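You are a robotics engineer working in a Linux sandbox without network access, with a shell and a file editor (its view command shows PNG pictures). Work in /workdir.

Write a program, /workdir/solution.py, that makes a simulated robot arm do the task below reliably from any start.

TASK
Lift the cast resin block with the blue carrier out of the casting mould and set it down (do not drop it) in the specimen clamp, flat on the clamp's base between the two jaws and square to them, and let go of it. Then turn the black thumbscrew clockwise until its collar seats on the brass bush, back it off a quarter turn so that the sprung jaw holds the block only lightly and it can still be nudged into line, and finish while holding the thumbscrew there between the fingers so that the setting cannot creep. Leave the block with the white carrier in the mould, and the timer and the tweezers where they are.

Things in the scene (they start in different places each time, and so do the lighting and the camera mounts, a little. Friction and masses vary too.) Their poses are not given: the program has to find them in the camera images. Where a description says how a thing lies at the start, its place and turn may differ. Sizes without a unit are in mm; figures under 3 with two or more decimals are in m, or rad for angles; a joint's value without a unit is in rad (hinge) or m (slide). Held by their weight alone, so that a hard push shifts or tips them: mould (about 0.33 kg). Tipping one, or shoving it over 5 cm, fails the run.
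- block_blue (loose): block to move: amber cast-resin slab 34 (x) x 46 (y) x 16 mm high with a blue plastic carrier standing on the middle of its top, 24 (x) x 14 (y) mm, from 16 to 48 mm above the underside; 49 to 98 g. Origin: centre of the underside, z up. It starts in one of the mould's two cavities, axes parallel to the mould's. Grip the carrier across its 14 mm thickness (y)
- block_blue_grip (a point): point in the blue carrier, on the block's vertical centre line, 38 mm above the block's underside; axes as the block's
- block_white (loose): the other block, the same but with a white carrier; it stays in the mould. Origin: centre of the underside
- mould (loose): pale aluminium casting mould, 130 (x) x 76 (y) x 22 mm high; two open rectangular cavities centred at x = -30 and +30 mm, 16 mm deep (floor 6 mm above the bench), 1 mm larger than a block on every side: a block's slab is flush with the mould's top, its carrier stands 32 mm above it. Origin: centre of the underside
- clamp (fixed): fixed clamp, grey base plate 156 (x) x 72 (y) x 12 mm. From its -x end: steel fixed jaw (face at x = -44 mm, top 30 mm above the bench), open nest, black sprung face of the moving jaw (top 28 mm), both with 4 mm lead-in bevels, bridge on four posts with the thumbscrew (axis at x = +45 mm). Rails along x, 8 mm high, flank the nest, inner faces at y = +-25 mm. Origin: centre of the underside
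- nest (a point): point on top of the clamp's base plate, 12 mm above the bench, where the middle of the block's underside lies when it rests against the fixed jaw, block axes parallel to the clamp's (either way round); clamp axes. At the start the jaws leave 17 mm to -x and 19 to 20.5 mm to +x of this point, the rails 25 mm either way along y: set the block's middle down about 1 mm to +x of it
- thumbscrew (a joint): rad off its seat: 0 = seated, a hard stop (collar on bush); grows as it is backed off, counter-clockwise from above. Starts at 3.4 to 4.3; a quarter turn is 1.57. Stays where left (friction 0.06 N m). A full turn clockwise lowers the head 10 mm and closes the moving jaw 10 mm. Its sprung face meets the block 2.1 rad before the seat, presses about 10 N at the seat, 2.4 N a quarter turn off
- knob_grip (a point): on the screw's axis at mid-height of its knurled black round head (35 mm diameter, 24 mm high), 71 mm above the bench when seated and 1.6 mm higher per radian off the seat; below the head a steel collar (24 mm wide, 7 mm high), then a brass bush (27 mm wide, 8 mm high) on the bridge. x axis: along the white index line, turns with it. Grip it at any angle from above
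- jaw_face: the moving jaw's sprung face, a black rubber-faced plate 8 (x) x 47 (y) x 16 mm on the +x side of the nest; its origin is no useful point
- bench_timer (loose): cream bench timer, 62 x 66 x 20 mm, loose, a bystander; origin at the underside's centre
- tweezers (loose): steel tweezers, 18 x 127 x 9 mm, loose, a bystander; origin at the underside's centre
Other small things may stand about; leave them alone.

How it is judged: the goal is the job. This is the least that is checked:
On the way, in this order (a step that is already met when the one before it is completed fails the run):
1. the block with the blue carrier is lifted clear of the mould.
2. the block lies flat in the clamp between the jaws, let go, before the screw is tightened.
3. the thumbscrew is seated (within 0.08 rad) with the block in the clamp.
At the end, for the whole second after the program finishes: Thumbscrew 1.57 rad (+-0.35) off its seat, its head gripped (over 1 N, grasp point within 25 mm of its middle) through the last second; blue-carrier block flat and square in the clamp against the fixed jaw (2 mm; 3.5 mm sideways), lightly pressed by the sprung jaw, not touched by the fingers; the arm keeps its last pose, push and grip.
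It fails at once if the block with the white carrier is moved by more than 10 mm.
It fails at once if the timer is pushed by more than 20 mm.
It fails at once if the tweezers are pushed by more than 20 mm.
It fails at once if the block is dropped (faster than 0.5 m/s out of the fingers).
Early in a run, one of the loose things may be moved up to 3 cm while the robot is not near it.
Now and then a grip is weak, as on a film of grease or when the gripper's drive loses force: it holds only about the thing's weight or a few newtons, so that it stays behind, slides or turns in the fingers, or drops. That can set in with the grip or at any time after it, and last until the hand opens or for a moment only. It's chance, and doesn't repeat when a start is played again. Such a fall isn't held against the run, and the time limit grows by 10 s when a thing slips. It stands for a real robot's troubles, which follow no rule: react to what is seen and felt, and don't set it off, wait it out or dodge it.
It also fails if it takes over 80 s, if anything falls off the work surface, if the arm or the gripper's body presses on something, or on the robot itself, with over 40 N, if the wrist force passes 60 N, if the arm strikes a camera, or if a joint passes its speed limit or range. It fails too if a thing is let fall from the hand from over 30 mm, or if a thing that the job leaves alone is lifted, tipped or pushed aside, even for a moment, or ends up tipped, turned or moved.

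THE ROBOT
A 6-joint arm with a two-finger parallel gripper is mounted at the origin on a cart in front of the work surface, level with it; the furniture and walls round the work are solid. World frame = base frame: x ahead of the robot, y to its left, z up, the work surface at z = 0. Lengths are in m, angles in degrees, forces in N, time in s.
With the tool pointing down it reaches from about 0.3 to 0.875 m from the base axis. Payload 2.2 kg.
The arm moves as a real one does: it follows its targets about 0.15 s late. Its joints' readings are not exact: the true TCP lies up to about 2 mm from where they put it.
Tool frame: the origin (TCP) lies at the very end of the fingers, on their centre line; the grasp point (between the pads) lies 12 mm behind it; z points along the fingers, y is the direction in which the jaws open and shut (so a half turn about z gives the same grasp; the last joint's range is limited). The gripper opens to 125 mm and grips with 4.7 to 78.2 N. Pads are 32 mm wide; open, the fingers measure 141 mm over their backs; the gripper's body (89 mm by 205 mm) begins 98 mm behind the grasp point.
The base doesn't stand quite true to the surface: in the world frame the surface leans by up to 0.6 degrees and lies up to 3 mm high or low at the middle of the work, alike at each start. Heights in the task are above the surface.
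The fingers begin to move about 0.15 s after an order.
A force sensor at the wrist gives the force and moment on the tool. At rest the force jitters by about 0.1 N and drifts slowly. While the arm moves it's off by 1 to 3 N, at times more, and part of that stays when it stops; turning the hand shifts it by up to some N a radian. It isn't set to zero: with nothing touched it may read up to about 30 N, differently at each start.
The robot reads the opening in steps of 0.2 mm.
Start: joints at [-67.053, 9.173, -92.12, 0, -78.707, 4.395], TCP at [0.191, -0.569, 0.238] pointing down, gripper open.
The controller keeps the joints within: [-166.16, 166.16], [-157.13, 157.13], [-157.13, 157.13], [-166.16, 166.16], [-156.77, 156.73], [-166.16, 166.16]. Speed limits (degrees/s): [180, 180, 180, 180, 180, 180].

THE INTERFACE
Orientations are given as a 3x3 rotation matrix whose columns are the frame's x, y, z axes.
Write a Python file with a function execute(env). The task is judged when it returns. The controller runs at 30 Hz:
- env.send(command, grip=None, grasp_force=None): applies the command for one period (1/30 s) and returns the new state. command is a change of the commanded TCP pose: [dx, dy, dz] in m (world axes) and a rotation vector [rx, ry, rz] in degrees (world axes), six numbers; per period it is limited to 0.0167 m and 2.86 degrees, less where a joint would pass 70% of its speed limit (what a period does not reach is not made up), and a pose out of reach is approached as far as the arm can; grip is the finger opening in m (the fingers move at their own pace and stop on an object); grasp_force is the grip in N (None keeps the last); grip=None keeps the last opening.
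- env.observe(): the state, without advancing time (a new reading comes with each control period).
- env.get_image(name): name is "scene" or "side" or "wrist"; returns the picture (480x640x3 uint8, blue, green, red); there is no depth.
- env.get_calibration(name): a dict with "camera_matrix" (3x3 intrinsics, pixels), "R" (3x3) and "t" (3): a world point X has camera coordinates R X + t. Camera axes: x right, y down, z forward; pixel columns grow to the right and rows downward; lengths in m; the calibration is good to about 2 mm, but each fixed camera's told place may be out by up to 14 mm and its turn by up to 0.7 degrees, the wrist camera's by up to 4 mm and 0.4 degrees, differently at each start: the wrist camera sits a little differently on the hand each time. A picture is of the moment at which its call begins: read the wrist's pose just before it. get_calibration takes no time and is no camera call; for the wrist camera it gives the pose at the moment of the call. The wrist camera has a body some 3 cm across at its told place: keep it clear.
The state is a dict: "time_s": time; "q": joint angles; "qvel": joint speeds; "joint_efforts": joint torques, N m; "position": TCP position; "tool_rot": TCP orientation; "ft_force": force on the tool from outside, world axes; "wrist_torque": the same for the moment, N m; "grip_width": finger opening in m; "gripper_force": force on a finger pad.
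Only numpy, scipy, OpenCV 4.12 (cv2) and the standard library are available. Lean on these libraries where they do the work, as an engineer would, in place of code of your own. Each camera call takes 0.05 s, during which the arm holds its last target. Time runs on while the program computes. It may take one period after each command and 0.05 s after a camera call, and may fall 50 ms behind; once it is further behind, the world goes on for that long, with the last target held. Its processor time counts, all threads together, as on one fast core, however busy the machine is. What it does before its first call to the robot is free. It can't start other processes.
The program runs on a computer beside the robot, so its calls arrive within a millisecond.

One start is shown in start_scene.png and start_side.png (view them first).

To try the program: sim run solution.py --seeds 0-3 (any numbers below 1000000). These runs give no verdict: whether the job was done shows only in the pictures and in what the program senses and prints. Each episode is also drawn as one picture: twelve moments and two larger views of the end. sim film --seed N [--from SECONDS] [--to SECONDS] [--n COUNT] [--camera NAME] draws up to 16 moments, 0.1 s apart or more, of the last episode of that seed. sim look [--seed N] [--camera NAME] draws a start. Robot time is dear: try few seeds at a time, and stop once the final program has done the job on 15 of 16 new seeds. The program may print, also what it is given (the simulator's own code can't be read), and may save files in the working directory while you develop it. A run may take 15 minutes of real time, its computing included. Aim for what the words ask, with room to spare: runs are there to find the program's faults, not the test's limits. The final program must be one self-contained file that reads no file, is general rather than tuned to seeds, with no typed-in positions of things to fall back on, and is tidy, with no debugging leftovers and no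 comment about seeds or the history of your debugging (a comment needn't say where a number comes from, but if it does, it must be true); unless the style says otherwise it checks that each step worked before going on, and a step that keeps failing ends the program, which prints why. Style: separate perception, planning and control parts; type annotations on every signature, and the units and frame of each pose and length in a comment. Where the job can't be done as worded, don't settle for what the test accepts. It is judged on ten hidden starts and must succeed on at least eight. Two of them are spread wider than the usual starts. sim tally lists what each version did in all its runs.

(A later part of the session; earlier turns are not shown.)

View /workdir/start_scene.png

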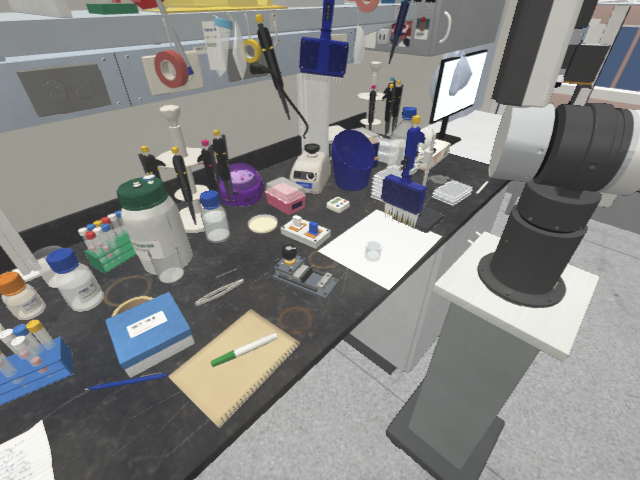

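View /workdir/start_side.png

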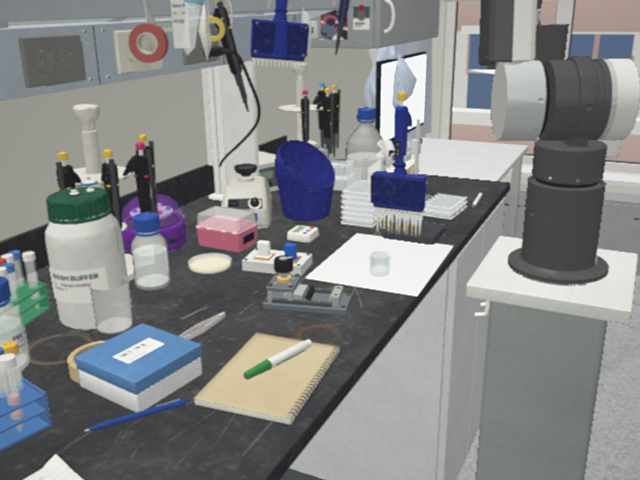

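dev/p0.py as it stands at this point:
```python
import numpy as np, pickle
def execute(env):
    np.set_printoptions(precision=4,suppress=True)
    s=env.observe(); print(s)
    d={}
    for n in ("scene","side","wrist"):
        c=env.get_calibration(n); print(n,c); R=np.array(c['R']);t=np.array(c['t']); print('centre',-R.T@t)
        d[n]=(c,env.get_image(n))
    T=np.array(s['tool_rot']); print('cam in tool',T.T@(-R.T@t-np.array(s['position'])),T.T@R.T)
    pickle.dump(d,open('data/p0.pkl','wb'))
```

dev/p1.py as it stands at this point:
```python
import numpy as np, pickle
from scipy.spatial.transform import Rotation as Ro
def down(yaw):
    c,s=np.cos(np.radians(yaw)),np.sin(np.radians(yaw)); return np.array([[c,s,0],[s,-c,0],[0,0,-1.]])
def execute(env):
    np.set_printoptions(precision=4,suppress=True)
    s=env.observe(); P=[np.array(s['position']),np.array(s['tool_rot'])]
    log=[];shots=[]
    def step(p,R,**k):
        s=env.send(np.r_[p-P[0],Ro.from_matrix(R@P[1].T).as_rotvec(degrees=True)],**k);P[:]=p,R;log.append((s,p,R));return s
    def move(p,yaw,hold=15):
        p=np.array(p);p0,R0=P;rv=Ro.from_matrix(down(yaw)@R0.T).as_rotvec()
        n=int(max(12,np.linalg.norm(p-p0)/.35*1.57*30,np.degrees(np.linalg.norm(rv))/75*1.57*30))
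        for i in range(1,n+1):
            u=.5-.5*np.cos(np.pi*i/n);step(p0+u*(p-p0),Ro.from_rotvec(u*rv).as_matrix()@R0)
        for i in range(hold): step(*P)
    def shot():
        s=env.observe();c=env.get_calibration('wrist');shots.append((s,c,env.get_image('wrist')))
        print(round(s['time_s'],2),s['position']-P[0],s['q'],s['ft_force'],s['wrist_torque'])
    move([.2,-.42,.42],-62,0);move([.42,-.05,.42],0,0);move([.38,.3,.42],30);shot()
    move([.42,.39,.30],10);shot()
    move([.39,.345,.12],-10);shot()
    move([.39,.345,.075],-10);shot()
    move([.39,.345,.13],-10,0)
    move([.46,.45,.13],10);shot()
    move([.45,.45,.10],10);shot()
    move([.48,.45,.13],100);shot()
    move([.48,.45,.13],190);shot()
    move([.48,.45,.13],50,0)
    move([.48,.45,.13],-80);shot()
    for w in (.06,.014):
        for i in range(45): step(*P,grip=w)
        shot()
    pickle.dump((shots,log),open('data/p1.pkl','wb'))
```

```bash
cd /workdir; cat > solution.py <<'E'
"""Move the blue-carrier block from the mould to the clamp, then set the thumbscrew.

Units are m, rad, N and s unless a comment says otherwise. Frames:
  world  the robot's base: x ahead, y left, z up.
  tool   origin at the fingertips (TCP), z along the fingers, y across the jaws.
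  block  origin at the centre of its underside, z up, y across the carrier's thickness.
  clamp  origin at the centre of its underside, z up, x from the fixed jaw to the screw.
"""
from dataclasses import dataclass
from typing import Any, Callable, Iterator, Optional

import cv2
import numpy as np
from numpy.typing import ArrayLike
from scipy import ndimage
from scipy.optimize import least_squares
from scipy.spatial.transform import Rotation

Array = np.ndarray
MM = 1e-3
DEG = np.pi / 180
UP = np.array([0.0, 0.0, 1.0])


class StepFailed(Exception):
    """A step could not be completed; the message says why."""


# ============================== Geometry ==============================

@dataclass(frozen=True)
class Pose:
    """A frame given in a parent frame."""
    rot: Array  # 3x3, columns are the frame's axes in the parent
    pos: Array  # m, origin in the parent

    def __matmul__(self, other: "Pose") -> "Pose":
        return Pose(self.rot @ other.rot, self.apply(other.pos))

    def apply(self, points: ArrayLike) -> Array:
        """Points (m) of this frame, in the parent frame."""
        return np.asarray(points) @ self.rot.T + self.pos

    def inverse(self) -> "Pose":
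        return Pose(self.rot.T, -self.rot.T @ self.pos)

    def shifted(self, offset: ArrayLike) -> "Pose":
        """Moved by offset (m, parent axes)."""
        return Pose(self.rot, self.pos + offset)

    def at_height(self, height: float) -> "Pose":
        """Moved vertically to height (m, parent frame)."""
        return Pose(self.rot, np.r_[self.pos[:2], height])

    def varied(self, change: Array) -> "Pose":
        """Moved by change[:3] (mm) and turned by change[3:6] (degrees), in its own axes."""
        return self @ Pose(rotation(change[3:6] * DEG), change[:3] * MM)

    @property
    def yaw(self) -> float:
        """Direction of the x axis about the parent's z axis."""
        return float(np.arctan2(self.rot[1, 0], self.rot[0, 0]))

    @property
    def tilt(self) -> float:
        """Angle between the z axis and the parent's."""
        return float(np.arccos(np.clip(self.rot[2, 2], -1, 1)))


def rotation(vector: ArrayLike) -> Array:
    """Matrix of a rotation vector."""
    return cv2.Rodrigues(np.asarray(vector, float))[0]


def rotation_vector(matrix: Array) -> Array:
    return Rotation.from_matrix(matrix).as_rotvec()


def wrap(angle: float) -> float:
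    """The same angle within [-pi, pi)."""
    return (angle + np.pi) % (2 * np.pi) - np.pi


def box(length: float, width: float, bottom: float, top: float) -> Array:
    """Corners (m) of a box centred on the z axis; the arguments are in mm."""
    return MM * np.array([[x * length / 2, y * width / 2, z]
                          for z in (bottom, top) for x in (-1, 1) for y in (-1, 1)])


# ============================== Shapes of the things ==============================

# Block frame, m.
SLAB = box(34, 46, 0, 16)
CARRIER_FOOT = box(29, 21, 16, 18)
CARRIER = box(24, 14, 16, 48)
CARRIER_MIDDLE = 32 * MM * UP
BLOCK_GRIP = 37 * MM * UP
CARRIER_THICKNESS = 14 * MM

# Clamp frame, m.
SET_DOWN = np.array([-25.8, 0, 12]) * MM  # the block's origin, just clear of the fixed jaw
KNOB_SEATED = np.array([45, 0, 71]) * MM  # middle of the thumbscrew's head
CLAMP_SCREWS = MM * np.array([[64, 27, 48], [64, -27, 48], [26, 27, 48], [26, -27, 48],
                              [-56, 16, 30.5], [-56, -16, 30.5]])  # dark dots, seen from above
# Top faces: x from, x to, y from, y to, z (mm, clamp frame) and brightness (0 to 1).
CLAMP_FACES = [(-60, -49, -11, 11, 30, 1.0), (-38, -14, -18, 18, 12, 0.6),
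               (-4, -1, -20, 20, 28, 0.0), (8, 15, -20, 20, 28, 1.0),
               (33, 57, 26, 30, 46, 0.6), (33, 57, -30, -26, 46, 0.6),
               (-76, -71, -20, 20, 12, 0.6)]

KNOB_DIAMETER = 35 * MM
KNOB_HALF_HEIGHT = 12 * MM
KNOB_DISC_RADIUS = 8 * MM  # the pale disc on top of the head
SCREW_LEAD = 10 * MM / (2 * np.pi)  # m per rad
SCREW_START = 3.85  # rad off the seat, middle of the starting range
QUARTER_TURN = np.pi / 2

GRASP_DEPTH = 12 * MM  # from the TCP back to the grasp point, along the tool's z
POINT_DOWN = np.diag([1.0, -1.0, -1.0])  # tool axes in the frame of a thing gripped from above


def knob_middle(screw: float) -> Array:
    """Middle of the head (m, clamp frame) with the screw that far off its seat."""
    return KNOB_SEATED + SCREW_LEAD * screw * UP


# ============================== Perception ==============================

@dataclass(frozen=True)
class View:
    """A picture and the camera that took it."""
    image: Array  # blue, green, red
    intrinsics: Array  # 3x3, pixels
    camera: Pose  # in the world

    def corrected(self, mount_error: Array) -> "View":
        """With the camera moved by mount_error (mm and degrees, camera axes)."""
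        return View(self.image, self.intrinsics, self.camera.varied(mount_error))

    def project(self, points: Array) -> Array:
        """Pixels (column, row) of points (m, world)."""
        rays = (points - self.camera.pos) @ self.camera.rot @ self.intrinsics.T
        return rays[..., :2] / rays[..., 2:]

    def point_at(self, pixel: ArrayLike, height: float) -> Array:
        """The point (m, world) at that world height which shows at the pixel."""
        ray = self.camera.rot @ np.linalg.solve(self.intrinsics, np.r_[pixel, 1.0])
        return self.camera.pos + ray * (height - self.camera.pos[2]) / ray[2]

    def scale_at(self, point: Array) -> float:
        """Pixels per m at a point (m, world); negative behind the camera."""
        return float(self.intrinsics[0, 0] / ((point - self.camera.pos) @ self.camera.rot[:, 2]))

    def grey(self) -> Array:
        return cv2.cvtColor(self.image, cv2.COLOR_BGR2GRAY).astype(np.float32)


def sample(grey: Array, pixels: Array) -> Array:
    """Brightness at a 2-D array of pixels (column, row); 0 outside the picture."""
    return cv2.remap(grey, pixels.astype(np.float32), None, cv2.INTER_LINEAR)


def knob_candidates(view: View) -> list[Array]:
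    """Places (m, world) that look like the top of the thumbscrew: a pale disc in a black ring."""
    cell = 1.5 * MM
    height = knob_middle(SCREW_START)[2] + KNOB_HALF_HEIGHT
    steps = np.arange(-0.36, 0.36, cell)
    x, y = np.meshgrid(view.camera.pos[0] + steps, view.camera.pos[1] + steps)
    plane = np.dstack([x, y, np.full_like(x, height)])
    plan = np.log(sample(view.grey(), view.project(plane)) + 10)
    half = 9  # cells
    disc = np.hypot(*np.mgrid[-half:half + 1, -half:half + 1]) * cell < KNOB_DISC_RADIUS
    match = cv2.matchTemplate(plan, disc.astype(np.float32), cv2.TM_CCOEFF_NORMED)
    peaks = np.argwhere((match == cv2.dilate(match, np.ones((15, 15)))) & (match > 0.55))
    best = sorted(peaks, key=lambda peak: -match[tuple(peak)])[:8]
    return [plane[row + half, column + half] for row, column in best]


def find_clamp(view: View) -> Optional[Pose]:
    """Rough pose (world) of the clamp: its light and dark faces, swung about each likely knob."""
    faces = np.array([(x * MM, y * MM, z * MM, shade) for x0, x1, y0, y1, z, shade in CLAMP_FACES
                      for x in np.linspace(x0, x1, 4) for y in np.linspace(y0, y1, 5)])
    shades = faces[:, 3] - faces[:, 3].mean()
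    turns = Rotation.from_euler("z", np.arange(0, 360, 1.5), degrees=True).as_matrix()
    axis = KNOB_SEATED * [1, 1, 0]
    swung = (faces[:, :3] - axis) @ turns.transpose(0, 2, 1)
    grey = view.grey()
    best_score, best = 0.7, None
    for knob in knob_candidates(view):
        foot = knob * [1, 1, 0]
        seen = sample(grey, view.project(swung + foot))
        seen -= seen.mean(axis=1, keepdims=True)
        scores = seen @ shades / ((np.linalg.norm(seen, axis=1) + 1) * np.linalg.norm(shades))
        if scores.max() > best_score:
            turn = Rotation.from_matrix(turns[scores > scores.max() - 0.04]).mean().as_matrix()
            best_score, best = scores.max(), Pose(turn, foot - turn @ axis)
    return best


@dataclass(frozen=True)
class ClampSighting:
    view: View  # with the camera where it is told to be
    points: Array  # m, clamp frame: the screws that were seen
    pixels: Array  # where they were seen


def dark_dots(grey: Array, sigma: float) -> Array:
    """Sub-pixel centres (column, row) of round dark spots at a scale of sigma pixels."""
    smooth = cv2.GaussianBlur(np.log(grey + 10), (0, 0), sigma)
    dx, dy = (cv2.Sobel(smooth, -1, *order) / 8 for order in ((1, 0), (0, 1)))
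    xx, xy, yy = (cv2.Sobel(smooth, -1, *order) / 4 for order in ((2, 0), (1, 1), (0, 2)))
    det = xx * yy - xy * xy
    at = np.nonzero((det == cv2.dilate(det, np.ones((5, 5)))) & (xx > 0) & (det * sigma**4 > 1e-3))
    return np.c_[at[1] - (yy[at] * dx[at] - xy[at] * dy[at]) / det[at],
                 at[0] - (xx[at] * dy[at] - xy[at] * dx[at]) / det[at]]


def sight_clamp(view: View) -> Optional[ClampSighting]:
    """The clamp's screws in a close view; None unless at least five agree with its shape."""
    rough = find_clamp(view)
    if rough is None:
        return None
    screws = rough.apply(CLAMP_SCREWS)
    scale = view.scale_at(screws.mean(axis=0))
    dots = dark_dots(view.grey(), 1.4 * MM * scale)
    if len(dots) < 5:
        return None
    expected = view.project(screws)
    which, dot = np.nonzero(np.linalg.norm(expected[:, None] - dots, axis=2) < 7 * MM * scale)
    if len(which) < 5:
        return None
    _, agree = cv2.estimateAffinePartial2D(expected[which], dots[dot], ransacReprojThreshold=2.0)
    agree = agree.ravel().astype(bool)
    if agree.sum() < 5:
        return None
    return ClampSighting(view, CLAMP_SCREWS[which[agree]], dots[dot[agree]])


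def fit_clamp(sightings: list[ClampSighting], rough: Pose) -> tuple[Pose, Array, float]:
    """Fit the clamp and the wrist camera's mount to views taken with the hand turned differently.

    Returns the clamp's pose (world), the mount's error (mm and degrees, camera axes)
    and the rms misfit (pixels).
    """
    level = Pose(rotation(rough.yaw * UP), rough.pos * [1, 1, 0])
    spread = np.array([50, 50, 2.5, 0.4, 0.4, 20, 2.5, 2.5, 2.5, 0.25, 0.25, 0.25])  # mm, degrees
    noise = 0.3  # pixels

    def misfit(x: Array) -> Array:
        clamp = level.varied(x[:6])
        return np.concatenate([(s.view.corrected(x[6:]).project(clamp.apply(s.points))
                                - s.pixels).ravel() for s in sightings])

    x = least_squares(lambda x: np.r_[misfit(x) / noise, x / spread], np.zeros(12),
                      loss="soft_l1", f_scale=2.0).x
    return level.varied(x[:6]), x[6:], float(np.sqrt(np.mean(misfit(x)**2)))


def read_screw(view: View, clamp: Pose, expected: float) -> Optional[float]:
    """Angle of the white index line from the clamp's x axis, within half a turn of expected."""
    grey = view.grey()
    top = knob_middle(expected) + KNOB_HALF_HEIGHT * UP  # m, clamp frame
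    steps = np.arange(-18, 18.1, 0.25) * MM
    x, y = np.meshgrid(steps, steps)
    plane = top + np.dstack([x, y, np.zeros_like(x)])
    slack = 24  # cells
    disc = (np.hypot(x, y) < KNOB_DISC_RADIUS)[slack:-slack, slack:-slack].astype(np.float32)
    match = cv2.matchTemplate(sample(grey, view.project(clamp.apply(plane))), disc,
                              cv2.TM_CCOEFF_NORMED)
    _, score, _, (column, row) = cv2.minMaxLoc(match)
    centre = plane[row + len(disc) // 2, column + len(disc) // 2]
    angles = np.arange(360) * DEG
    spokes = np.c_[np.cos(angles), np.sin(angles), np.zeros(360)]
    ring = centre + np.linspace(10, 15, 8)[:, None, None] * MM * spokes
    profile = np.median(sample(grey, view.project(clamp.apply(ring))), axis=0)
    profile = ndimage.gaussian_filter1d(profile, 5, mode="wrap")
    if score < 0.6 or profile.max() < 1.5 * np.median(profile):
        return None
    return expected + wrap(angles[profile.argmax()] - expected)


@dataclass(frozen=True)
class BlockSighting:
    view: View
    middle: Array  # m, world: rough middle of the carrier
    blue_outline: Array  # pixels round the carrier
    amber_outline: Array  # pixels round the slab, but not where it meets the carrier


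def outline(mask: Array) -> Array:
    """Pixels (column, row) on the outer edges of a mask."""
    contours, _ = cv2.findContours(mask.astype(np.uint8), cv2.RETR_EXTERNAL, cv2.CHAIN_APPROX_NONE)
    return np.vstack(contours)[:, 0]


def sight_block(view: View, height: float = 40 * MM) -> Optional[BlockSighting]:
    """The carrier-sized blue patch with most amber round it, taken to be at that world height."""
    hsv = cv2.cvtColor(view.image, cv2.COLOR_BGR2HSV)
    blue = cv2.inRange(hsv, (98, 100, 35), (125, 255, 255))
    amber = cv2.inRange(hsv, (6, 90, 55), (24, 255, 255))
    count, labels, stats, centres = cv2.connectedComponentsWithStats(blue)
    best_area, best = 30 * MM**2, None
    for label in np.flatnonzero(stats[1:count, cv2.CC_STAT_AREA] >= 15) + 1:
        middle = view.point_at(centres[label], height)
        scale = view.scale_at(middle)
        size = stats[label, cv2.CC_STAT_AREA] / scale**2
        if scale < 0 or np.hypot(*middle[:2]) > 0.9 or not 150 * MM**2 < size < 2200 * MM**2:
            continue
        carrier = (labels == label).astype(np.uint8)
        near = cv2.dilate(carrier, np.ones((3, 3)), iterations=int(2 + 4 * MM * scale))
        area = np.count_nonzero(near & amber) / scale**2
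        if area > best_area:
            best_area, best = area, (middle, carrier, near)
    if best is None:
        return None
    middle, carrier, near = best
    _, patches = cv2.connectedComponents(amber)
    rim = outline(np.isin(patches, np.unique(patches[(near & amber) > 0])))
    by_carrier = cv2.dilate(carrier, np.ones((9, 9)))[rim[:, 1], rim[:, 0]] > 0
    return BlockSighting(view, middle, outline(carrier)[::2], rim[~by_carrier][::2])


def distance_outside(pixels: Array, corners: Array) -> Array:
    """How far (pixels) each pixel lies outside the corners' convex hull; negative inside."""
    hull = corners[cv2.convexHull(corners.astype(np.float32), returnPoints=False).ravel()]
    edges = np.roll(hull, -1, axis=0) - hull
    normals = edges[:, ::-1] * [1, -1] / (np.hypot(*edges.T)[:, None] + 1e-9)
    return (pixels @ normals.T - (hull * normals).sum(axis=1)).max(axis=1)


def fit_block(sightings: list[BlockSighting], guess: Pose, spread: ArrayLike,
              may_be_sunk: bool) -> tuple[Pose, float]:
    """Fit the block's outline; returns its pose (world) and the mean misfit (pixels).

    spread is the doubt in guess (mm and degrees, block axes). may_be_sunk allows for
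    the mould or the clamp hiding the lower part of the slab's sides.
    """
    def misfit(x: Array) -> Array:
        block, hidden, blur = guess.varied(x[:6]), x[6] * MM * may_be_sunk, x[7]
        slab = np.c_[SLAB[:, :2], np.maximum(SLAB[:, 2], hidden)]
        corners = block.apply(np.stack([slab, CARRIER_FOOT, CARRIER]))
        parts = []
        for seen in sightings:
            slab_px, foot_px, carrier_px = seen.view.project(corners)
            parts += [distance_outside(seen.amber_outline, slab_px),
                      np.minimum(distance_outside(seen.blue_outline, foot_px),
                                 distance_outside(seen.blue_outline, carrier_px))]
        return np.concatenate(parts) - blur

    free = np.full(6, np.inf)
    x = least_squares(lambda x: np.r_[misfit(x), x[:6] / spread], np.r_[np.zeros(6), 6, 0],
                      bounds=(np.r_[-free, 0, -1], np.r_[free, 15.5, 1]),
                      loss="cauchy", ftol=1e-4, max_nfev=40).x
    return guess.varied(x[:6]), float(np.minimum(np.abs(misfit(x)), 4).mean())


def locate_block(sightings: list[BlockSighting]) -> tuple[Pose, float]:
    """Pose (world) and misfit (pixels) of the block at rest, however it lies, from two views."""
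    middle = np.mean([seen.middle for seen in sightings], axis=0)
    last = sightings[-1]
    rim = [last.view.point_at(pixel, SLAB[-1, 2])[:2] / MM
           for pixel in np.vstack([last.amber_outline, last.blue_outline[:1]])]
    yaw = cv2.minAreaRect(np.array(rim, np.float32))[2] * DEG
    fits = []
    for lean, headings in (((0, 0, 0), 2), ((0, 0.6, 0), 4), ((0.6, 0, 0), 4),
                           ((0, 1.7, 0), 4), ((1.7, 0, 0), 4)):
        for quarter in range(headings):
            rot = rotation((yaw + quarter * QUARTER_TURN) * UP) @ rotation(lean)
            fits.append(fit_block(sightings, Pose(rot, middle - rot @ CARRIER_MIDDLE),
                                  np.full(6, 50), may_be_sunk=True))
        if min(error for _, error in fits) < 0.6:
            break
    return min(fits, key=lambda fit: fit[1])


# ============================== Planning ==============================

# World heights of the TCP, m.
TRAVEL_HEIGHT = 0.42  # over the tall things that stand on the bench
SURVEY_HEIGHT = 0.27
LOOK_HEIGHT = 0.125  # over the thumbscrew
TRAVEL_RADIUS = 0.43  # m from the base axis, inside the things that hang over the bench
# Heights of the carried block's underside above the bench, m.
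CARRY_HEIGHT = 62 * MM  # over the white carrier
OVER_KNOB_HEIGHT = 105 * MM
HOVER_HEIGHT = 38 * MM  # over the jaws
WRIST_RANGE = 150 * DEG  # of the hand's heading either side of straight out from the base


def azimuth(point: Array) -> float:
    """Direction of a point (m, world) from the base axis."""
    return float(np.arctan2(point[1], point[0]))


def wrist_turn(tool: Pose) -> float:
    """Heading of the hand (world pose), counter-clockwise from straight out from the base."""
    return wrap(tool.yaw - azimuth(tool.pos))


def hand_over(point: Array, height: float, yaw: float) -> Pose:
    """Tool pose (world) pointing down over a point (m, world), at that world height."""
    return Pose(rotation(yaw * UP) @ POINT_DOWN, np.r_[point[:2], height])


def straight_path(start: Pose, goal: Pose) -> Callable[[float], Pose]:
    """Tool pose (world) by share of the way; the hand turns the way that the wrist can."""
    twist = wrap(azimuth(goal.pos) - azimuth(start.pos)) + wrist_turn(goal) - wrist_turn(start)
    lean = rotation_vector(rotation(-twist * UP) @ goal.rot @ start.rot.T)
    return lambda u: Pose(rotation(u * twist * UP) @ rotation(u * lean) @ start.rot,
                          start.pos + u * (goal.pos - start.pos))


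def travel_pose(direction: float) -> Pose:
    """Tool pose (world) on the high arc round the base along which the arm swings."""
    return hand_over(rotation(direction * UP)[:, 0] * TRAVEL_RADIUS, TRAVEL_HEIGHT, direction)


def survey_poses(point: Array) -> list[Pose]:
    """Tool poses (world) for wide views of the bench round a point (m, world)."""
    inboard = point * min(1.0, 0.56 / np.hypot(*point[:2]))
    return [hand_over(inboard, SURVEY_HEIGHT, azimuth(point) + turn * DEG)
            for turn in (0, 60, -60)]


def clamp_view_poses(clamp: Pose) -> list[Pose]:
    """Tool poses (world) over the clamp; turning the hand shows up the camera mount's error."""
    poses = [hand_over(clamp.pos, LOOK_HEIGHT, azimuth(clamp.pos) + turn * DEG)
             for turn in (90, 15, -60)]
    return [pose.shifted(-35 * MM * pose.rot[:, 0]) for pose in poses]


def block_view_poses(point: Array, yaw: float) -> list[Pose]:
    """Two tool poses (world) that put the camera on opposite sides of a point (m, world)."""
    above = hand_over(point, LOOK_HEIGHT, yaw)
    return [above.shifted(above.rot @ offset) for offset in ([-0.10, 0.03, 0], [-0.005, -0.02, 0])]


def either_way_round(block: Pose, grip: Pose) -> Pose:
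    """Tool pose (world) for a grip (tool in block) on a block (world), easiest on the wrist."""
    half_turn = Pose(rotation(np.pi * UP), np.zeros(3))
    return min(block @ grip, block @ half_turn @ grip, key=lambda tool: abs(wrist_turn(tool)))


def block_grasp(block: Pose) -> Pose:
    """Tool pose (world) that grips the carrier of a block (world) across its thickness."""
    return either_way_round(block, Pose(POINT_DOWN, BLOCK_GRIP - GRASP_DEPTH * UP))


def set_down_pose(clamp: Pose, held: Pose) -> Pose:
    """Tool pose (world) that lays the held block (tool frame) flat in the clamp (world)."""
    return either_way_round(clamp @ Pose(np.eye(3), SET_DOWN), held.inverse())


def carry_height(clamp: Pose, start: Array) -> float:
    """Height (m above the bench) at which the block can go straight from start (m, world)."""
    way = np.linspace(clamp.inverse().apply(start), SET_DOWN, 50)
    passes_knob = np.hypot(*(way - KNOB_SEATED)[:, :2].T).min() < 55 * MM
    return OVER_KNOB_HEIGHT if passes_knob else CARRY_HEIGHT


def lies_in_nest(block: Pose, clamp: Pose) -> bool:
    """Whether the block (world) lies flat and square between the jaws of the clamp (world)."""
    local = clamp.inverse() @ block
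    return bool(np.all(np.abs(local.pos - SET_DOWN) < np.array([3, 3, 3.5]) * MM)
                and local.tilt < 5 * DEG and abs(wrap(2 * local.yaw)) / 2 < 6 * DEG)


def knob_grasp(clamp: Pose, screw: float, heading: float) -> Pose:
    """Tool pose (world) on the head at that screw angle; heading is from the clamp's x axis."""
    return clamp @ Pose(rotation(heading * UP) @ POINT_DOWN, knob_middle(screw) - GRASP_DEPTH * UP)


def knob_heading(clamp: Pose, present: float, to_seat: float) -> float:
    """Heading (from the clamp's x axis) near the present wrist turn with room to finish the job.

    to_seat is the clockwise turn that would seat the screw.
    """
    lowest = -WRIST_RANGE + to_seat + 25 * DEG
    highest = WRIST_RANGE - max(0.0, QUARTER_TURN + 15 * DEG - to_seat)
    turn = min(max(present, lowest), highest)
    return azimuth(clamp.apply(KNOB_SEATED)) + turn - clamp.yaw


# ============================== Control ==============================

RATE = 30  # control periods per second
FULL_OPENING = 0.125  # m
TURN_SPEED = 78 * DEG  # rad/s, peak
CRASH_FORCE = 30.0  # N


class Arm:
    """Motion, grip and force sensing. Poses are of the tool in the world."""

    def __init__(self, env: Any) -> None:
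        self.env = env
        self.state = env.observe()
        self.target = self.pose
        self.free_readings: list[tuple[Array, Array]] = []  # tool axes; force (N, world axes)
        self.force_offset = np.zeros(6)  # N: a part fixed in the world, a part fixed in the tool
        self.torque_offset = np.zeros(3)  # N m, world axes
        self.tare()

    @property
    def pose(self) -> Pose:
        return Pose(np.array(self.state["tool_rot"]), np.array(self.state["position"]))

    @property
    def force(self) -> Array:
        """Force of contact on the tool (N, world axes)."""
        return self.state["ft_force"] - np.c_[np.eye(3), self.pose.rot] @ self.force_offset

    @property
    def twist(self) -> float:
        """Moment on the tool about the vertical (N m, counter-clockwise from above)."""
        return float(self.state["wrist_torque"][2] - self.torque_offset[2])

    def view(self, name: str) -> View:
        """A picture from the named camera, with the camera where it is told to be."""
        told = self.env.get_calibration(name)
        camera = Pose(np.array(told["R"]), np.array(told["t"])).inverse()
        return View(self.env.get_image(name), np.array(told["camera_matrix"]), camera)

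    def step(self, goal: Pose) -> None:
        """Command a nearby pose for one period."""
        turn = rotation_vector(goal.rot @ self.target.rot.T) / DEG
        self.state = self.env.send(np.r_[goal.pos - self.target.pos, turn])
        self.target = goal

    def wait(self, seconds: float) -> None:
        for _ in range(round(seconds * RATE)):
            self.step(self.target)

    def tare(self) -> None:
        """Zero the wrist sensor; the hand must be at rest and touch nothing."""
        readings = []
        for _ in range(3):
            self.step(self.target)
            readings.append((self.state["ft_force"], self.state["wrist_torque"]))
        force, self.torque_offset = np.mean(readings, axis=0)
        self.free_readings.append((self.pose.rot, force))
        design = np.vstack([np.c_[np.eye(3), rot] for rot, _ in self.free_readings])
        forces = np.concatenate([reading for _, reading in self.free_readings])
        in_tool = np.linalg.lstsq(design, forces, rcond=0.05)[0][3:]
        self.force_offset = np.r_[force - self.pose.rot @ in_tool, in_tool]

    def timed(self, path: Callable[[float], Pose], speed: float,
              turn_speed: float = TURN_SPEED) -> Iterator[Pose]:
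        """One pose per period along a path, easing in and out, within the speeds (m/s, rad/s)."""
        first, second = path(0.0), path(0.01)
        length = 100 * np.linalg.norm(second.pos - first.pos)
        angle = 100 * np.linalg.norm(rotation_vector(second.rot @ first.rot.T))
        periods = int(RATE * max(length / speed, angle / turn_speed)) + 1
        progress = np.cumsum(np.convolve(np.ones(periods), np.hanning(12)[1:-1]))
        return (path(share) for share in progress / progress[-1])

    def follow(self, path: Callable[[float], Pose], speed: float,
               stop: Optional[Callable[[], bool]] = None) -> bool:
        """Follow a path at speed (m/s); False if stop() cut it short."""
        for pose in self.timed(path, speed):
            self.step(pose)
            if stop is not None and stop():
                return False
            motion = self.target.pos - self.pose.pos
            if np.linalg.norm(self.force) > CRASH_FORCE and self.force @ motion < 0:
                self.step(self.pose)
                raise StepFailed("the hand ran into something")
        return True

    def move(self, goal: Pose, speed: float = 0.3,
             stop: Optional[Callable[[], bool]] = None) -> bool:
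        """Go straight to goal at speed (m/s); False if stop() cut it short."""
        return self.follow(straight_path(self.target, goal), speed, stop)

    def settle(self) -> None:
        """Come to rest, and take out the steady gap between the target and the TCP."""
        self.wait(0.3)
        gap = np.clip(self.target.pos - self.pose.pos, -2 * MM, 2 * MM)
        self.state = self.env.send(np.r_[gap, np.zeros(3)])
        self.wait(0.2)

    def move_until_touch(self, goal: Pose, speed: float, limit: float) -> Optional[Array]:
        """Go to goal at speed (m/s) unless pushed back by limit (N); returns that force (world)."""
        if self.move(goal, speed, lambda: -self.force @ goal.rot[:, 2] > limit):
            return None
        force = self.force
        self.step(self.target.at_height(self.pose.pos[2]))
        self.wait(0.2)
        return force

    def open(self, width: float, seconds: float = 0.5) -> None:
        """Set the fingers to width (m) and give them that long to get there."""
        self.state = self.env.send(np.zeros(6), grip=width)
        self.wait(seconds)

    def close(self, force: float) -> None:
        """Start closing the fingers with force (N)."""
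        self.state = self.env.send(np.zeros(6), grip=0.0, grasp_force=force)

    def holds(self, width: float) -> bool:
        """Whether the fingers have stopped on something of that width (m)."""
        return abs(self.state["grip_width"] - width) < 3 * MM

    def grips_firmly(self, width: float, force: float) -> bool:
        """Whether the fingers press on something of that width (m) with about that force (N)."""
        return self.holds(width) and self.state["gripper_force"] > 0.5 * force


class KnobHand:
    """Turns the hand along the screw's helix, giving way to forces so as not to load the screw."""
    GIVE = 0.02 * MM  # m per period per N
    SLACK = 2.5  # N that are taken for sensor error
    SEAT_TORQUE = 0.3  # N m

    def __init__(self, arm: Arm, clamp: Pose, screw: float, heading: float) -> None:
        self.arm = arm
        self.clamp = clamp  # world
        self.screw = screw  # rad off the seat, if the head has followed the hand
        self.lead_angle = heading - screw  # of the hand ahead of the index line
        self.shift = np.zeros(3)  # m, world: how far the hand has given way

    def step(self, screw: float) -> None:
        """Command the hand to that screw angle for one period."""
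        force = self.arm.force
        if np.linalg.norm(force) > 1.5 * CRASH_FORCE:
            self.arm.open(FULL_OPENING / 2)
            raise StepFailed("the hand is pushed too hard while on the thumbscrew")
        self.shift += self.GIVE * (force - np.clip(force, -self.SLACK, self.SLACK))
        self.shift = np.clip(self.shift, -4 * MM, 4 * MM)
        self.screw = screw
        self.arm.step(knob_grasp(self.clamp, screw, screw + self.lead_angle).shifted(self.shift))

    def hold(self, seconds: float) -> None:
        for _ in range(round(seconds * RATE)):
            self.step(self.screw)

    def turn(self, angle: float, speed: float) -> bool:
        """Turn by angle (counter-clockwise) at speed (rad/s); True if it met a clockwise stop."""
        stopped = False
        for screw in self.screw + angle * eased(abs(angle) / speed):
            self.step(screw)
            stopped = angle < 0 and self.arm.twist > self.SEAT_TORQUE
            if stopped:
                lag = wrap(self.arm.pose.yaw - self.arm.target.yaw)
                for back in np.linspace(0, lag, 2 + int(abs(lag) * RATE / TURN_SPEED))[1:]:
                    self.step(screw + back)
                break
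        self.hold(0.3)
        return stopped


# ============================== The job ==============================

BLOCK_FORCE = 30.0  # N of grip
KNOB_FORCE = 30.0  # N of grip
BLOCK_OPENING = 36 * MM
KNOB_OPENING = 60 * MM
ATTEMPTS = 5


class Job:
    """The steps of the task, each checked before the next."""

    def __init__(self, env: Any) -> None:
        self.arm = Arm(env)
        self.mount_error = np.zeros(6)  # of the wrist camera: mm and degrees, camera axes
        self.clamp = Pose(np.eye(3), np.zeros(3))  # world; set by measure_clamp

    def run(self) -> None:
        near = self.spot_block()
        self.swing_to(near)
        near, rough_clamp = self.survey(near)
        self.measure_clamp(rough_clamp)
        self.transfer_block(near)
        self.set_screw()

    # ---------- Finding things ----------

    def wrist_view(self) -> View:
        return self.arm.view("wrist").corrected(self.mount_error)

    def stand_at(self, pose: Pose) -> None:
        """Bring the empty hand to rest at a pose (world) and zero the wrist sensor."""
        self.arm.move(pose)
        self.arm.wait(0.25)
        self.arm.tare()

    def spot_block(self) -> Array:
        """Rough place (m, world) of the blue carrier, from a fixed camera."""
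        for name in ("scene", "side") * 2:
            seen = sight_block(self.arm.view(name))
            if seen is not None:
                return seen.middle
        raise StepFailed("neither fixed camera shows the block with the blue carrier")

    def swing_to(self, point: Array) -> None:
        """Swing the arm round towards a point (m, world), high over the bench."""
        start, end = azimuth(self.arm.target.pos), azimuth(point)
        self.arm.move(travel_pose(start), 0.35)
        self.arm.follow(lambda u: travel_pose(start + u * (end - start)), 0.45)

    def survey(self, near: Array) -> tuple[Array, Pose]:
        """Rough place of the carrier (m, world) and pose of the clamp (world), both about near."""
        for pose in survey_poses(near):
            self.stand_at(pose)
            view = self.wrist_view()
            block, clamp = sight_block(view), find_clamp(view)
            if block is not None:
                near = block.middle
            if clamp is not None:
                return near, clamp
        raise StepFailed("the clamp is not to be seen")

    def measure_clamp(self, rough: Pose) -> None:
        """Measure the clamp, roughly at that pose (world), and the wrist camera's mount."""
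        sightings = []
        for pose in clamp_view_poses(rough) * 2:
            self.stand_at(pose)
            seen = sight_clamp(self.arm.view("wrist"))
            if seen is not None:
                sightings = sightings[-2:] + [seen]
            if len(sightings) == 3:
                self.clamp, self.mount_error, misfit = fit_clamp(sightings, rough)
                if misfit < 0.8:
                    return
        raise StepFailed("the close views of the clamp do not give its pose")

    def look_at_block(self, near: Array) -> Optional[Pose]:
        """Pose (world) of the block from two close views round near (m, world), if it is there."""
        yaw = block_grasp(self.clamp).yaw
        sightings = []
        for index in range(2):
            self.stand_at(block_view_poses(near, yaw)[index])
            seen = sight_block(self.wrist_view())
            if seen is None:
                return None
            sightings.append(seen)
            near = seen.middle
        block, misfit = locate_block(sightings)
        return block if misfit < 1.3 else None

    def find_block(self, near: Array) -> Pose:
        """Pose (world) of the block, last known to be about near (m, world)."""
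        for pose in survey_poses(near):
            block = self.look_at_block(near)
            if block is not None:
                return block
            self.stand_at(pose)
            seen = sight_block(self.wrist_view())
            if seen is not None:
                near = seen.middle
        raise StepFailed("the block with the blue carrier cannot be made out")

    # ---------- The block ----------

    def transfer_block(self, near: Array) -> None:
        """Move the block from about near (m, world) until it is seen lying in the clamp."""
        block = self.find_block(near)
        for _ in range(ATTEMPTS):
            trouble = self.pick_and_place(block)
            self.let_go()
            block = self.find_block(self.arm.pose.pos)
            if lies_in_nest(block, self.clamp):
                return
            print(f"The block is not in the clamp: {trouble or 'it does not lie flat and square'}.")
        raise StepFailed("the block could not be laid in the clamp")

    def pick_and_place(self, block: Pose) -> Optional[str]:
        """One try at moving the block from that pose (world); returns what went wrong, if so."""
        if block.tilt > 50 * DEG:
            raise StepFailed("the block has fallen on its side, where it cannot be gripped")
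        if block.tilt < 4 * DEG:
            level = rotation(block.yaw * UP)
            block = Pose(level, block.apply(CARRIER_FOOT.mean(axis=0)) - CARRIER_FOOT.mean(axis=0))
        if not self.grip_block(block):
            return "the grip on the carrier was poor"
        held = self.arm.pose.inverse() @ block
        if not self.carry(held):
            return "it slipped out of the fingers"
        return self.set_down(held)

    def grip_block(self, block: Pose) -> bool:
        """Grip the carrier of the block at that pose (world); False if the grip is not sound."""
        arm, grasp = self.arm, block_grasp(block)
        ready = grasp.shifted(-32 * MM * grasp.rot[:, 2])
        arm.open(BLOCK_OPENING, 0.0)
        arm.move(ready.at_height(LOOK_HEIGHT - 15 * MM))
        arm.move(ready, 0.15)
        arm.settle()
        arm.tare()
        if arm.move_until_touch(grasp, 0.05, 6.0) is not None:
            return False
        arm.wait(0.1)
        arm.close(BLOCK_FORCE)
        arm.wait(0.7)
        return arm.grips_firmly(CARRIER_THICKNESS, BLOCK_FORCE)

    def block_in_hand(self, held: Pose) -> Optional[Pose]:
        """Pose (tool frame) of the block, last known to be held; None if it is not in the hand."""
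        tool = self.arm.pose
        expected = tool @ held
        seen = sight_block(self.wrist_view(), expected.apply(CARRIER_MIDDLE)[2])
        if not self.arm.holds(CARRIER_THICKNESS):
            return None
        if seen is None:
            return held
        block, _ = fit_block([seen], expected, [3, 1, 5, 0.1, 3, 0.1], may_be_sunk=False)
        slip = expected.inverse() @ block
        moved = abs(slip.pos[0]) > 1.5 * MM or abs(slip.pos[2]) > 3 * MM or slip.tilt > 3 * DEG
        return tool.inverse() @ block if moved else held

    def carry(self, held: Pose) -> bool:
        """Lift the held block (tool frame) and take it over the nest; False if it is lost."""
        arm = self.arm
        start = (arm.target @ held).pos
        height = max(carry_height(self.clamp, start), start[2] + 25 * MM)
        lifted = arm.target.shifted((self.clamp.pos[2] + height - start[2]) * UP)
        over_nest = set_down_pose(self.clamp, held).shifted((height - SET_DOWN[2]) * UP)
        return all(arm.move(goal, speed, lambda: not arm.holds(CARRIER_THICKNESS))
                   for goal, speed in ((lifted, 0.08), (over_nest, 0.2)))

    def set_down(self, held: Pose) -> Optional[str]:
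        """Lower the held block (tool frame) onto the clamp's base; returns what went wrong, if so."""
        arm = self.arm
        nudge = np.zeros(3)  # m, world
        for _ in range(3):
            arm.move(set_down_pose(self.clamp, held).shifted((HOVER_HEIGHT - SET_DOWN[2]) * UP), 0.08)
            arm.settle()
            arm.tare()
            held = self.block_in_hand(held)
            if held is None:
                return "it slipped out of the fingers"
            goal = set_down_pose(self.clamp, held).shifted(nudge)
            arm.move(goal.shifted((HOVER_HEIGHT - SET_DOWN[2]) * UP), 0.08)
            push = arm.move_until_touch(goal.shifted(3 * MM * UP), 0.025, 5.0)
            if push is None:
                push = arm.move_until_touch(goal.shifted(-4 * MM * UP), 0.007, 4.0)
            if push is None or arm.pose.pos[2] - goal.pos[2] < 4 * MM:
                return None
            nudge[:2] += 1.2 * MM * push[:2] / max(np.linalg.norm(push[:2]), 2.0)
        return "it caught on the clamp"

    def let_go(self) -> None:
        """Open the fingers and draw the hand back and up."""
        arm = self.arm
        arm.open(BLOCK_OPENING)
        arm.move(arm.target.shifted(-arm.target.rot[:, 2] * max(
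            LOOK_HEIGHT - arm.target.pos[2], 0.0) / -arm.target.rot[2, 2]), 0.2)
        arm.open(FULL_OPENING, 0.0)

    # ---------- The thumbscrew ----------

    def screw_angle(self, expected: float) -> float:
        """The index line's angle from the clamp's x axis, within half a turn of expected."""
        for _ in range(3):
            angle = read_screw(self.wrist_view(), self.clamp, expected)
            if angle is not None:
                return angle
            self.arm.wait(0.1)
        raise StepFailed("the thumbscrew's index line is not to be seen")

    def grip_knob(self, screw: float) -> KnobHand:
        """Take a fresh grip on the head, which is at that angle, with room to turn it."""
        arm = self.arm
        for _ in range(ATTEMPTS):
            arm.open(KNOB_OPENING)
            heading = knob_heading(self.clamp, wrist_turn(arm.target), screw)
            grasp = knob_grasp(self.clamp, screw, heading)
            arm.move(grasp.at_height(max(arm.target.pos[2], grasp.pos[2] + 30 * MM)))
            arm.wait(0.25)
            arm.tare()
            if arm.move_until_touch(grasp, 0.08, 8.0) is not None:
                raise StepFailed("the way down to the thumbscrew is blocked")
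            arm.settle()
            arm.tare()
            hand = KnobHand(arm, self.clamp, screw, heading)
            arm.close(KNOB_FORCE)
            hand.hold(0.7)
            if arm.grips_firmly(KNOB_DIAMETER, KNOB_FORCE):
                return hand
            print("The grip on the thumbscrew is poor; gripping again.")
        raise StepFailed("the thumbscrew could not be gripped")

    def check_knob_grip(self, hand: KnobHand) -> tuple[KnobHand, float]:
        """Read the screw's angle, and grip afresh if the head has not followed the hand."""
        screw = self.screw_angle(hand.screw)
        if abs(screw - hand.screw) > 0.15 or not self.arm.grips_firmly(KNOB_DIAMETER, KNOB_FORCE):
            print("The thumbscrew slipped in the fingers; gripping again.")
            hand = self.grip_knob(screw)
            screw = self.screw_angle(screw)
        return hand, screw

    def seat_screw(self) -> tuple[KnobHand, float]:
        """Turn the screw down until its hard stop is felt; returns the index line's angle there."""
        screw = self.screw_angle(SCREW_START)
        hand = self.grip_knob(screw)
        creep = 0.15  # rad before the seat from where the hand turns slowly
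        for _ in range(2 * ATTEMPTS):
            if screw > 2 * creep:
                stopped = hand.turn(-min(screw - creep, 2.1), 70 * DEG)
            else:
                stopped = hand.turn(-(max(screw, 0.0) + 0.2), 12 * DEG)
            if stopped:
                screw = self.screw_angle(hand.screw)
                if abs(screw) < 0.1:
                    return hand, screw
            hand, screw = self.check_knob_grip(hand)
        raise StepFailed(f"the thumbscrew does not seat; its index line is at {screw:.2f} rad")

    def set_screw(self) -> None:
        """Seat the screw, back it off a quarter turn and keep hold of it."""
        hand, seat = self.seat_screw()
        screw = seat
        for _ in range(ATTEMPTS):
            hand.turn(seat + QUARTER_TURN - screw, 60 * DEG)
            hand.hold(0.3)
            hand, screw = self.check_knob_grip(hand)
            if abs(screw - seat - QUARTER_TURN) < 0.08:
                print(f"Done: holding the thumbscrew {screw - seat:.2f} rad off its seat.")
                return
        raise StepFailed("the thumbscrew could not be backed off a quarter turn")


def execute(env: Any) -> None:
    cv2.setNumThreads(1)
    try:
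        Job(env).run()
    except StepFailed as reason:
        print(f"Stopped: {reason}.")
E
python3 - <<'E'
s=open('/workdir/solution.py').read()
a=s.index("    def timed(");b=s.index("    def follow(")
s=s[:a]+s[b:]
s=s.replace('''        for pose in self.timed(path, speed):
            self.step(pose)
''','''        first, second = path(0.0), path(0.01)
        length = 100 * np.linalg.norm(second.pos - first.pos)
        angle = 100 * np.linalg.norm(rotation_vector(second.rot @ first.rot.T))
        for share in eased(max(length / speed, angle / TURN_SPEED)):
            self.step(path(share))
''')
s=s.replace('''class Arm:
''','''def eased(seconds: float) -> Array:
    """Share of the way after each period, easing in and out, of a move that long at full speed."""
    progress = np.cumsum(np.convolve(np.ones(int(RATE * seconds) + 1), np.hanning(12)[1:-1]))
    return progress / progress[-1]


class Arm:
''').replace("Callable, Iterator, Optional","Callable, Optional")
open('/workdir/solution.py','w').write(s)
E
cat > dev/t1.py <<'E'
import sys,pickle,time;sys.path.insert(0,'.')
from solution import *
import solution as S
np.set_printoptions(precision=2,suppress=True,linewidth=150)
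mk=lambda c,im:View(im,c['camera_matrix'],Pose(c['R'],c['t']).inverse())
d=pickle.load(open('data/p0.pkl','rb'))
for n in('scene','side'): r=sight_block(mk(*d[n]));print(n,r and r.middle*1e3)
for i in range(1,7): r=sight_block(mk(d['scene'][0],cv2.imread(f'pics/look_{i}.png')));print(i,r and r.middle*1e3)
sh,_=pickle.load(open('data/p1.pkl','rb'));V=[mk(c,im) for s,c,im in sh]
ss={}
for i,v in enumerate(V):
    t=time.time();c=find_clamp(v);t=time.time()-t;s=sight_clamp(v);ss[i]=s;print(i,c and (c.pos*1e3,c.yaw/DEG),s and len(s.points),round(t,3))
c,m,e=fit_clamp([ss[i] for i in(4,6,8) if ss[i]],find_clamp(V[1]));print(c.pos*1e3,c.yaw/DEG,c.tilt/DEG,m,e)
V=[v.corrected(m) for v in V]
print([read_screw(v,c,3.85) for v in V])
for ii in((2,8),(3,7),(7,8),(2,3)):
    t=time.time();b,e=locate_block([sight_block(V[i]) for i in ii]);print(b.pos*1e3,b.yaw/DEG,b.tilt/DEG,e,time.time()-t)
sg=[sight_block(V[i]) for i in(2,3,7,8)]
for l in(28,29,30):
  for w in(20,21,22):
    for h in(17.5,19):
      S.CARRIER_FOOT=box(l,w,16,h);bb,e=fit_block(sg,b,np.full(6,50),True);print(l,w,h,round(e,3),bb.pos*1e3,round(bb.tilt/DEG,2))
E
python3 dev/t1.py
```

```text
scene [416.49 344.75  40.  ]
side [409.6  343.83  40.  ]
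1 [416.49 344.75  40.  ]
2 [474.8  352.03  40.  ]
3 [475.8  343.82  40.  ]
4 [588.05 203.71  40.  ]
5 [532.35 265.49  40.  ]
6 [466.4  366.84  40.  ]
0 (array([468.35, 461.42,   0.  ]), 13.499999999999998) 6 0.053
1 (array([469.24, 463.39,   0.  ]), 11.999999999999996) 6 0.025
2 (array([471.65, 464.3 ,   0.  ]), 12.75) 5 0.019
3 None None 0.016
4 (array([469.95, 463.75,   0.  ]), 12.749999999999998) 6 0.02
5 (array([469.1 , 463.63,   0.  ]), 11.999999999999996) 6 0.021
6 (array([467.37, 458.28,   0.  ]), 12.749999999999998) 5 0.019
7 (array([473.46, 457.21,   0.  ]), 11.999999999999995) 6 0.022
8 (array([475.31, 460.71,   0.  ]), 13.499999999999998) 5 0.023
9 None None 0.024
10 (array([475.55, 460.14,   0.  ]), 14.25) 5 0.028
[470.99 459.29  -0.68] 12.787286446158955 0.4427627190677444 [ 3.81 -0.84 -0.87  0.03  0.03  0.09] 0.4278021577431787
[np.float64(3.9095375244672983), np.float64(3.9269908169872414), np.float64(3.9269908169872414), None, np.float64(3.9269908169872414), np.float64(3.9269908169872414), np.float64(3.9269908169872414), np.float64(3.9269908169872414), np.float64(3.9269908169872414), None, np.float64(3.9269908169872414)]
[421.65 332.47   8.76] -7.464639160729397 1.917207826456122 0.7373682816046437 0.8156604766845703
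[421.7  332.48   7.1 ] 172.38953780617715 1.4361006004434396 0.45592274254203097 0.06068587303161621
[421.3  332.01   6.18] 172.24528525568266 1.5855319127686716 0.7748088275376411 0.670250654220581
[421.84 332.87  10.21] 172.41864626459324 1.2247408548960732 0.27633025071938655 0.05670499801635742
28 20 17.5 0.618 [421.51 332.42   6.47] 1.76
28 20 19 0.607 [421.53 332.42   6.46] 1.71
28 21 17.5 0.625 [421.67 332.43   7.22] 1.64
28 21 19 0.627 [421.7  332.44   7.26] 1.6
28 22 17.5 0.742 [421.79 332.43   7.81] 1.54
28 22 19 0.752 [421.79 332.42   7.76] 1.52
29 20 17.5 0.632 [421.48 332.44   6.79] 1.71
29 20 19 0.627 [421.5  332.44   6.79] 1.71
29 21 17.5 0.612 [421.59 332.46   7.5 ] 1.6
29 21 19 0.62 [421.62 332.46   7.53] 1.59
29 22 17.5 0.708 [421.64 332.43   7.69] 1.51
29 22 19 0.727 [421.66 332.4    7.6 ] 1.5
30 20 17.5 0.691 [421.55 332.46   7.05] 1.7
30 20 19 0.688 [421.55 332.46   7.08] 1.68
30 21 17.5 0.658 [421.59 332.48   7.84] 1.58
30 21 19 0.666 [421.59 332.48   7.87] 1.59
30 22 17.5 0.743 [421.56 332.42   7.67] 1.54
30 22 19 0.768 [421.56 332.41   7.6 ] 1.55
```

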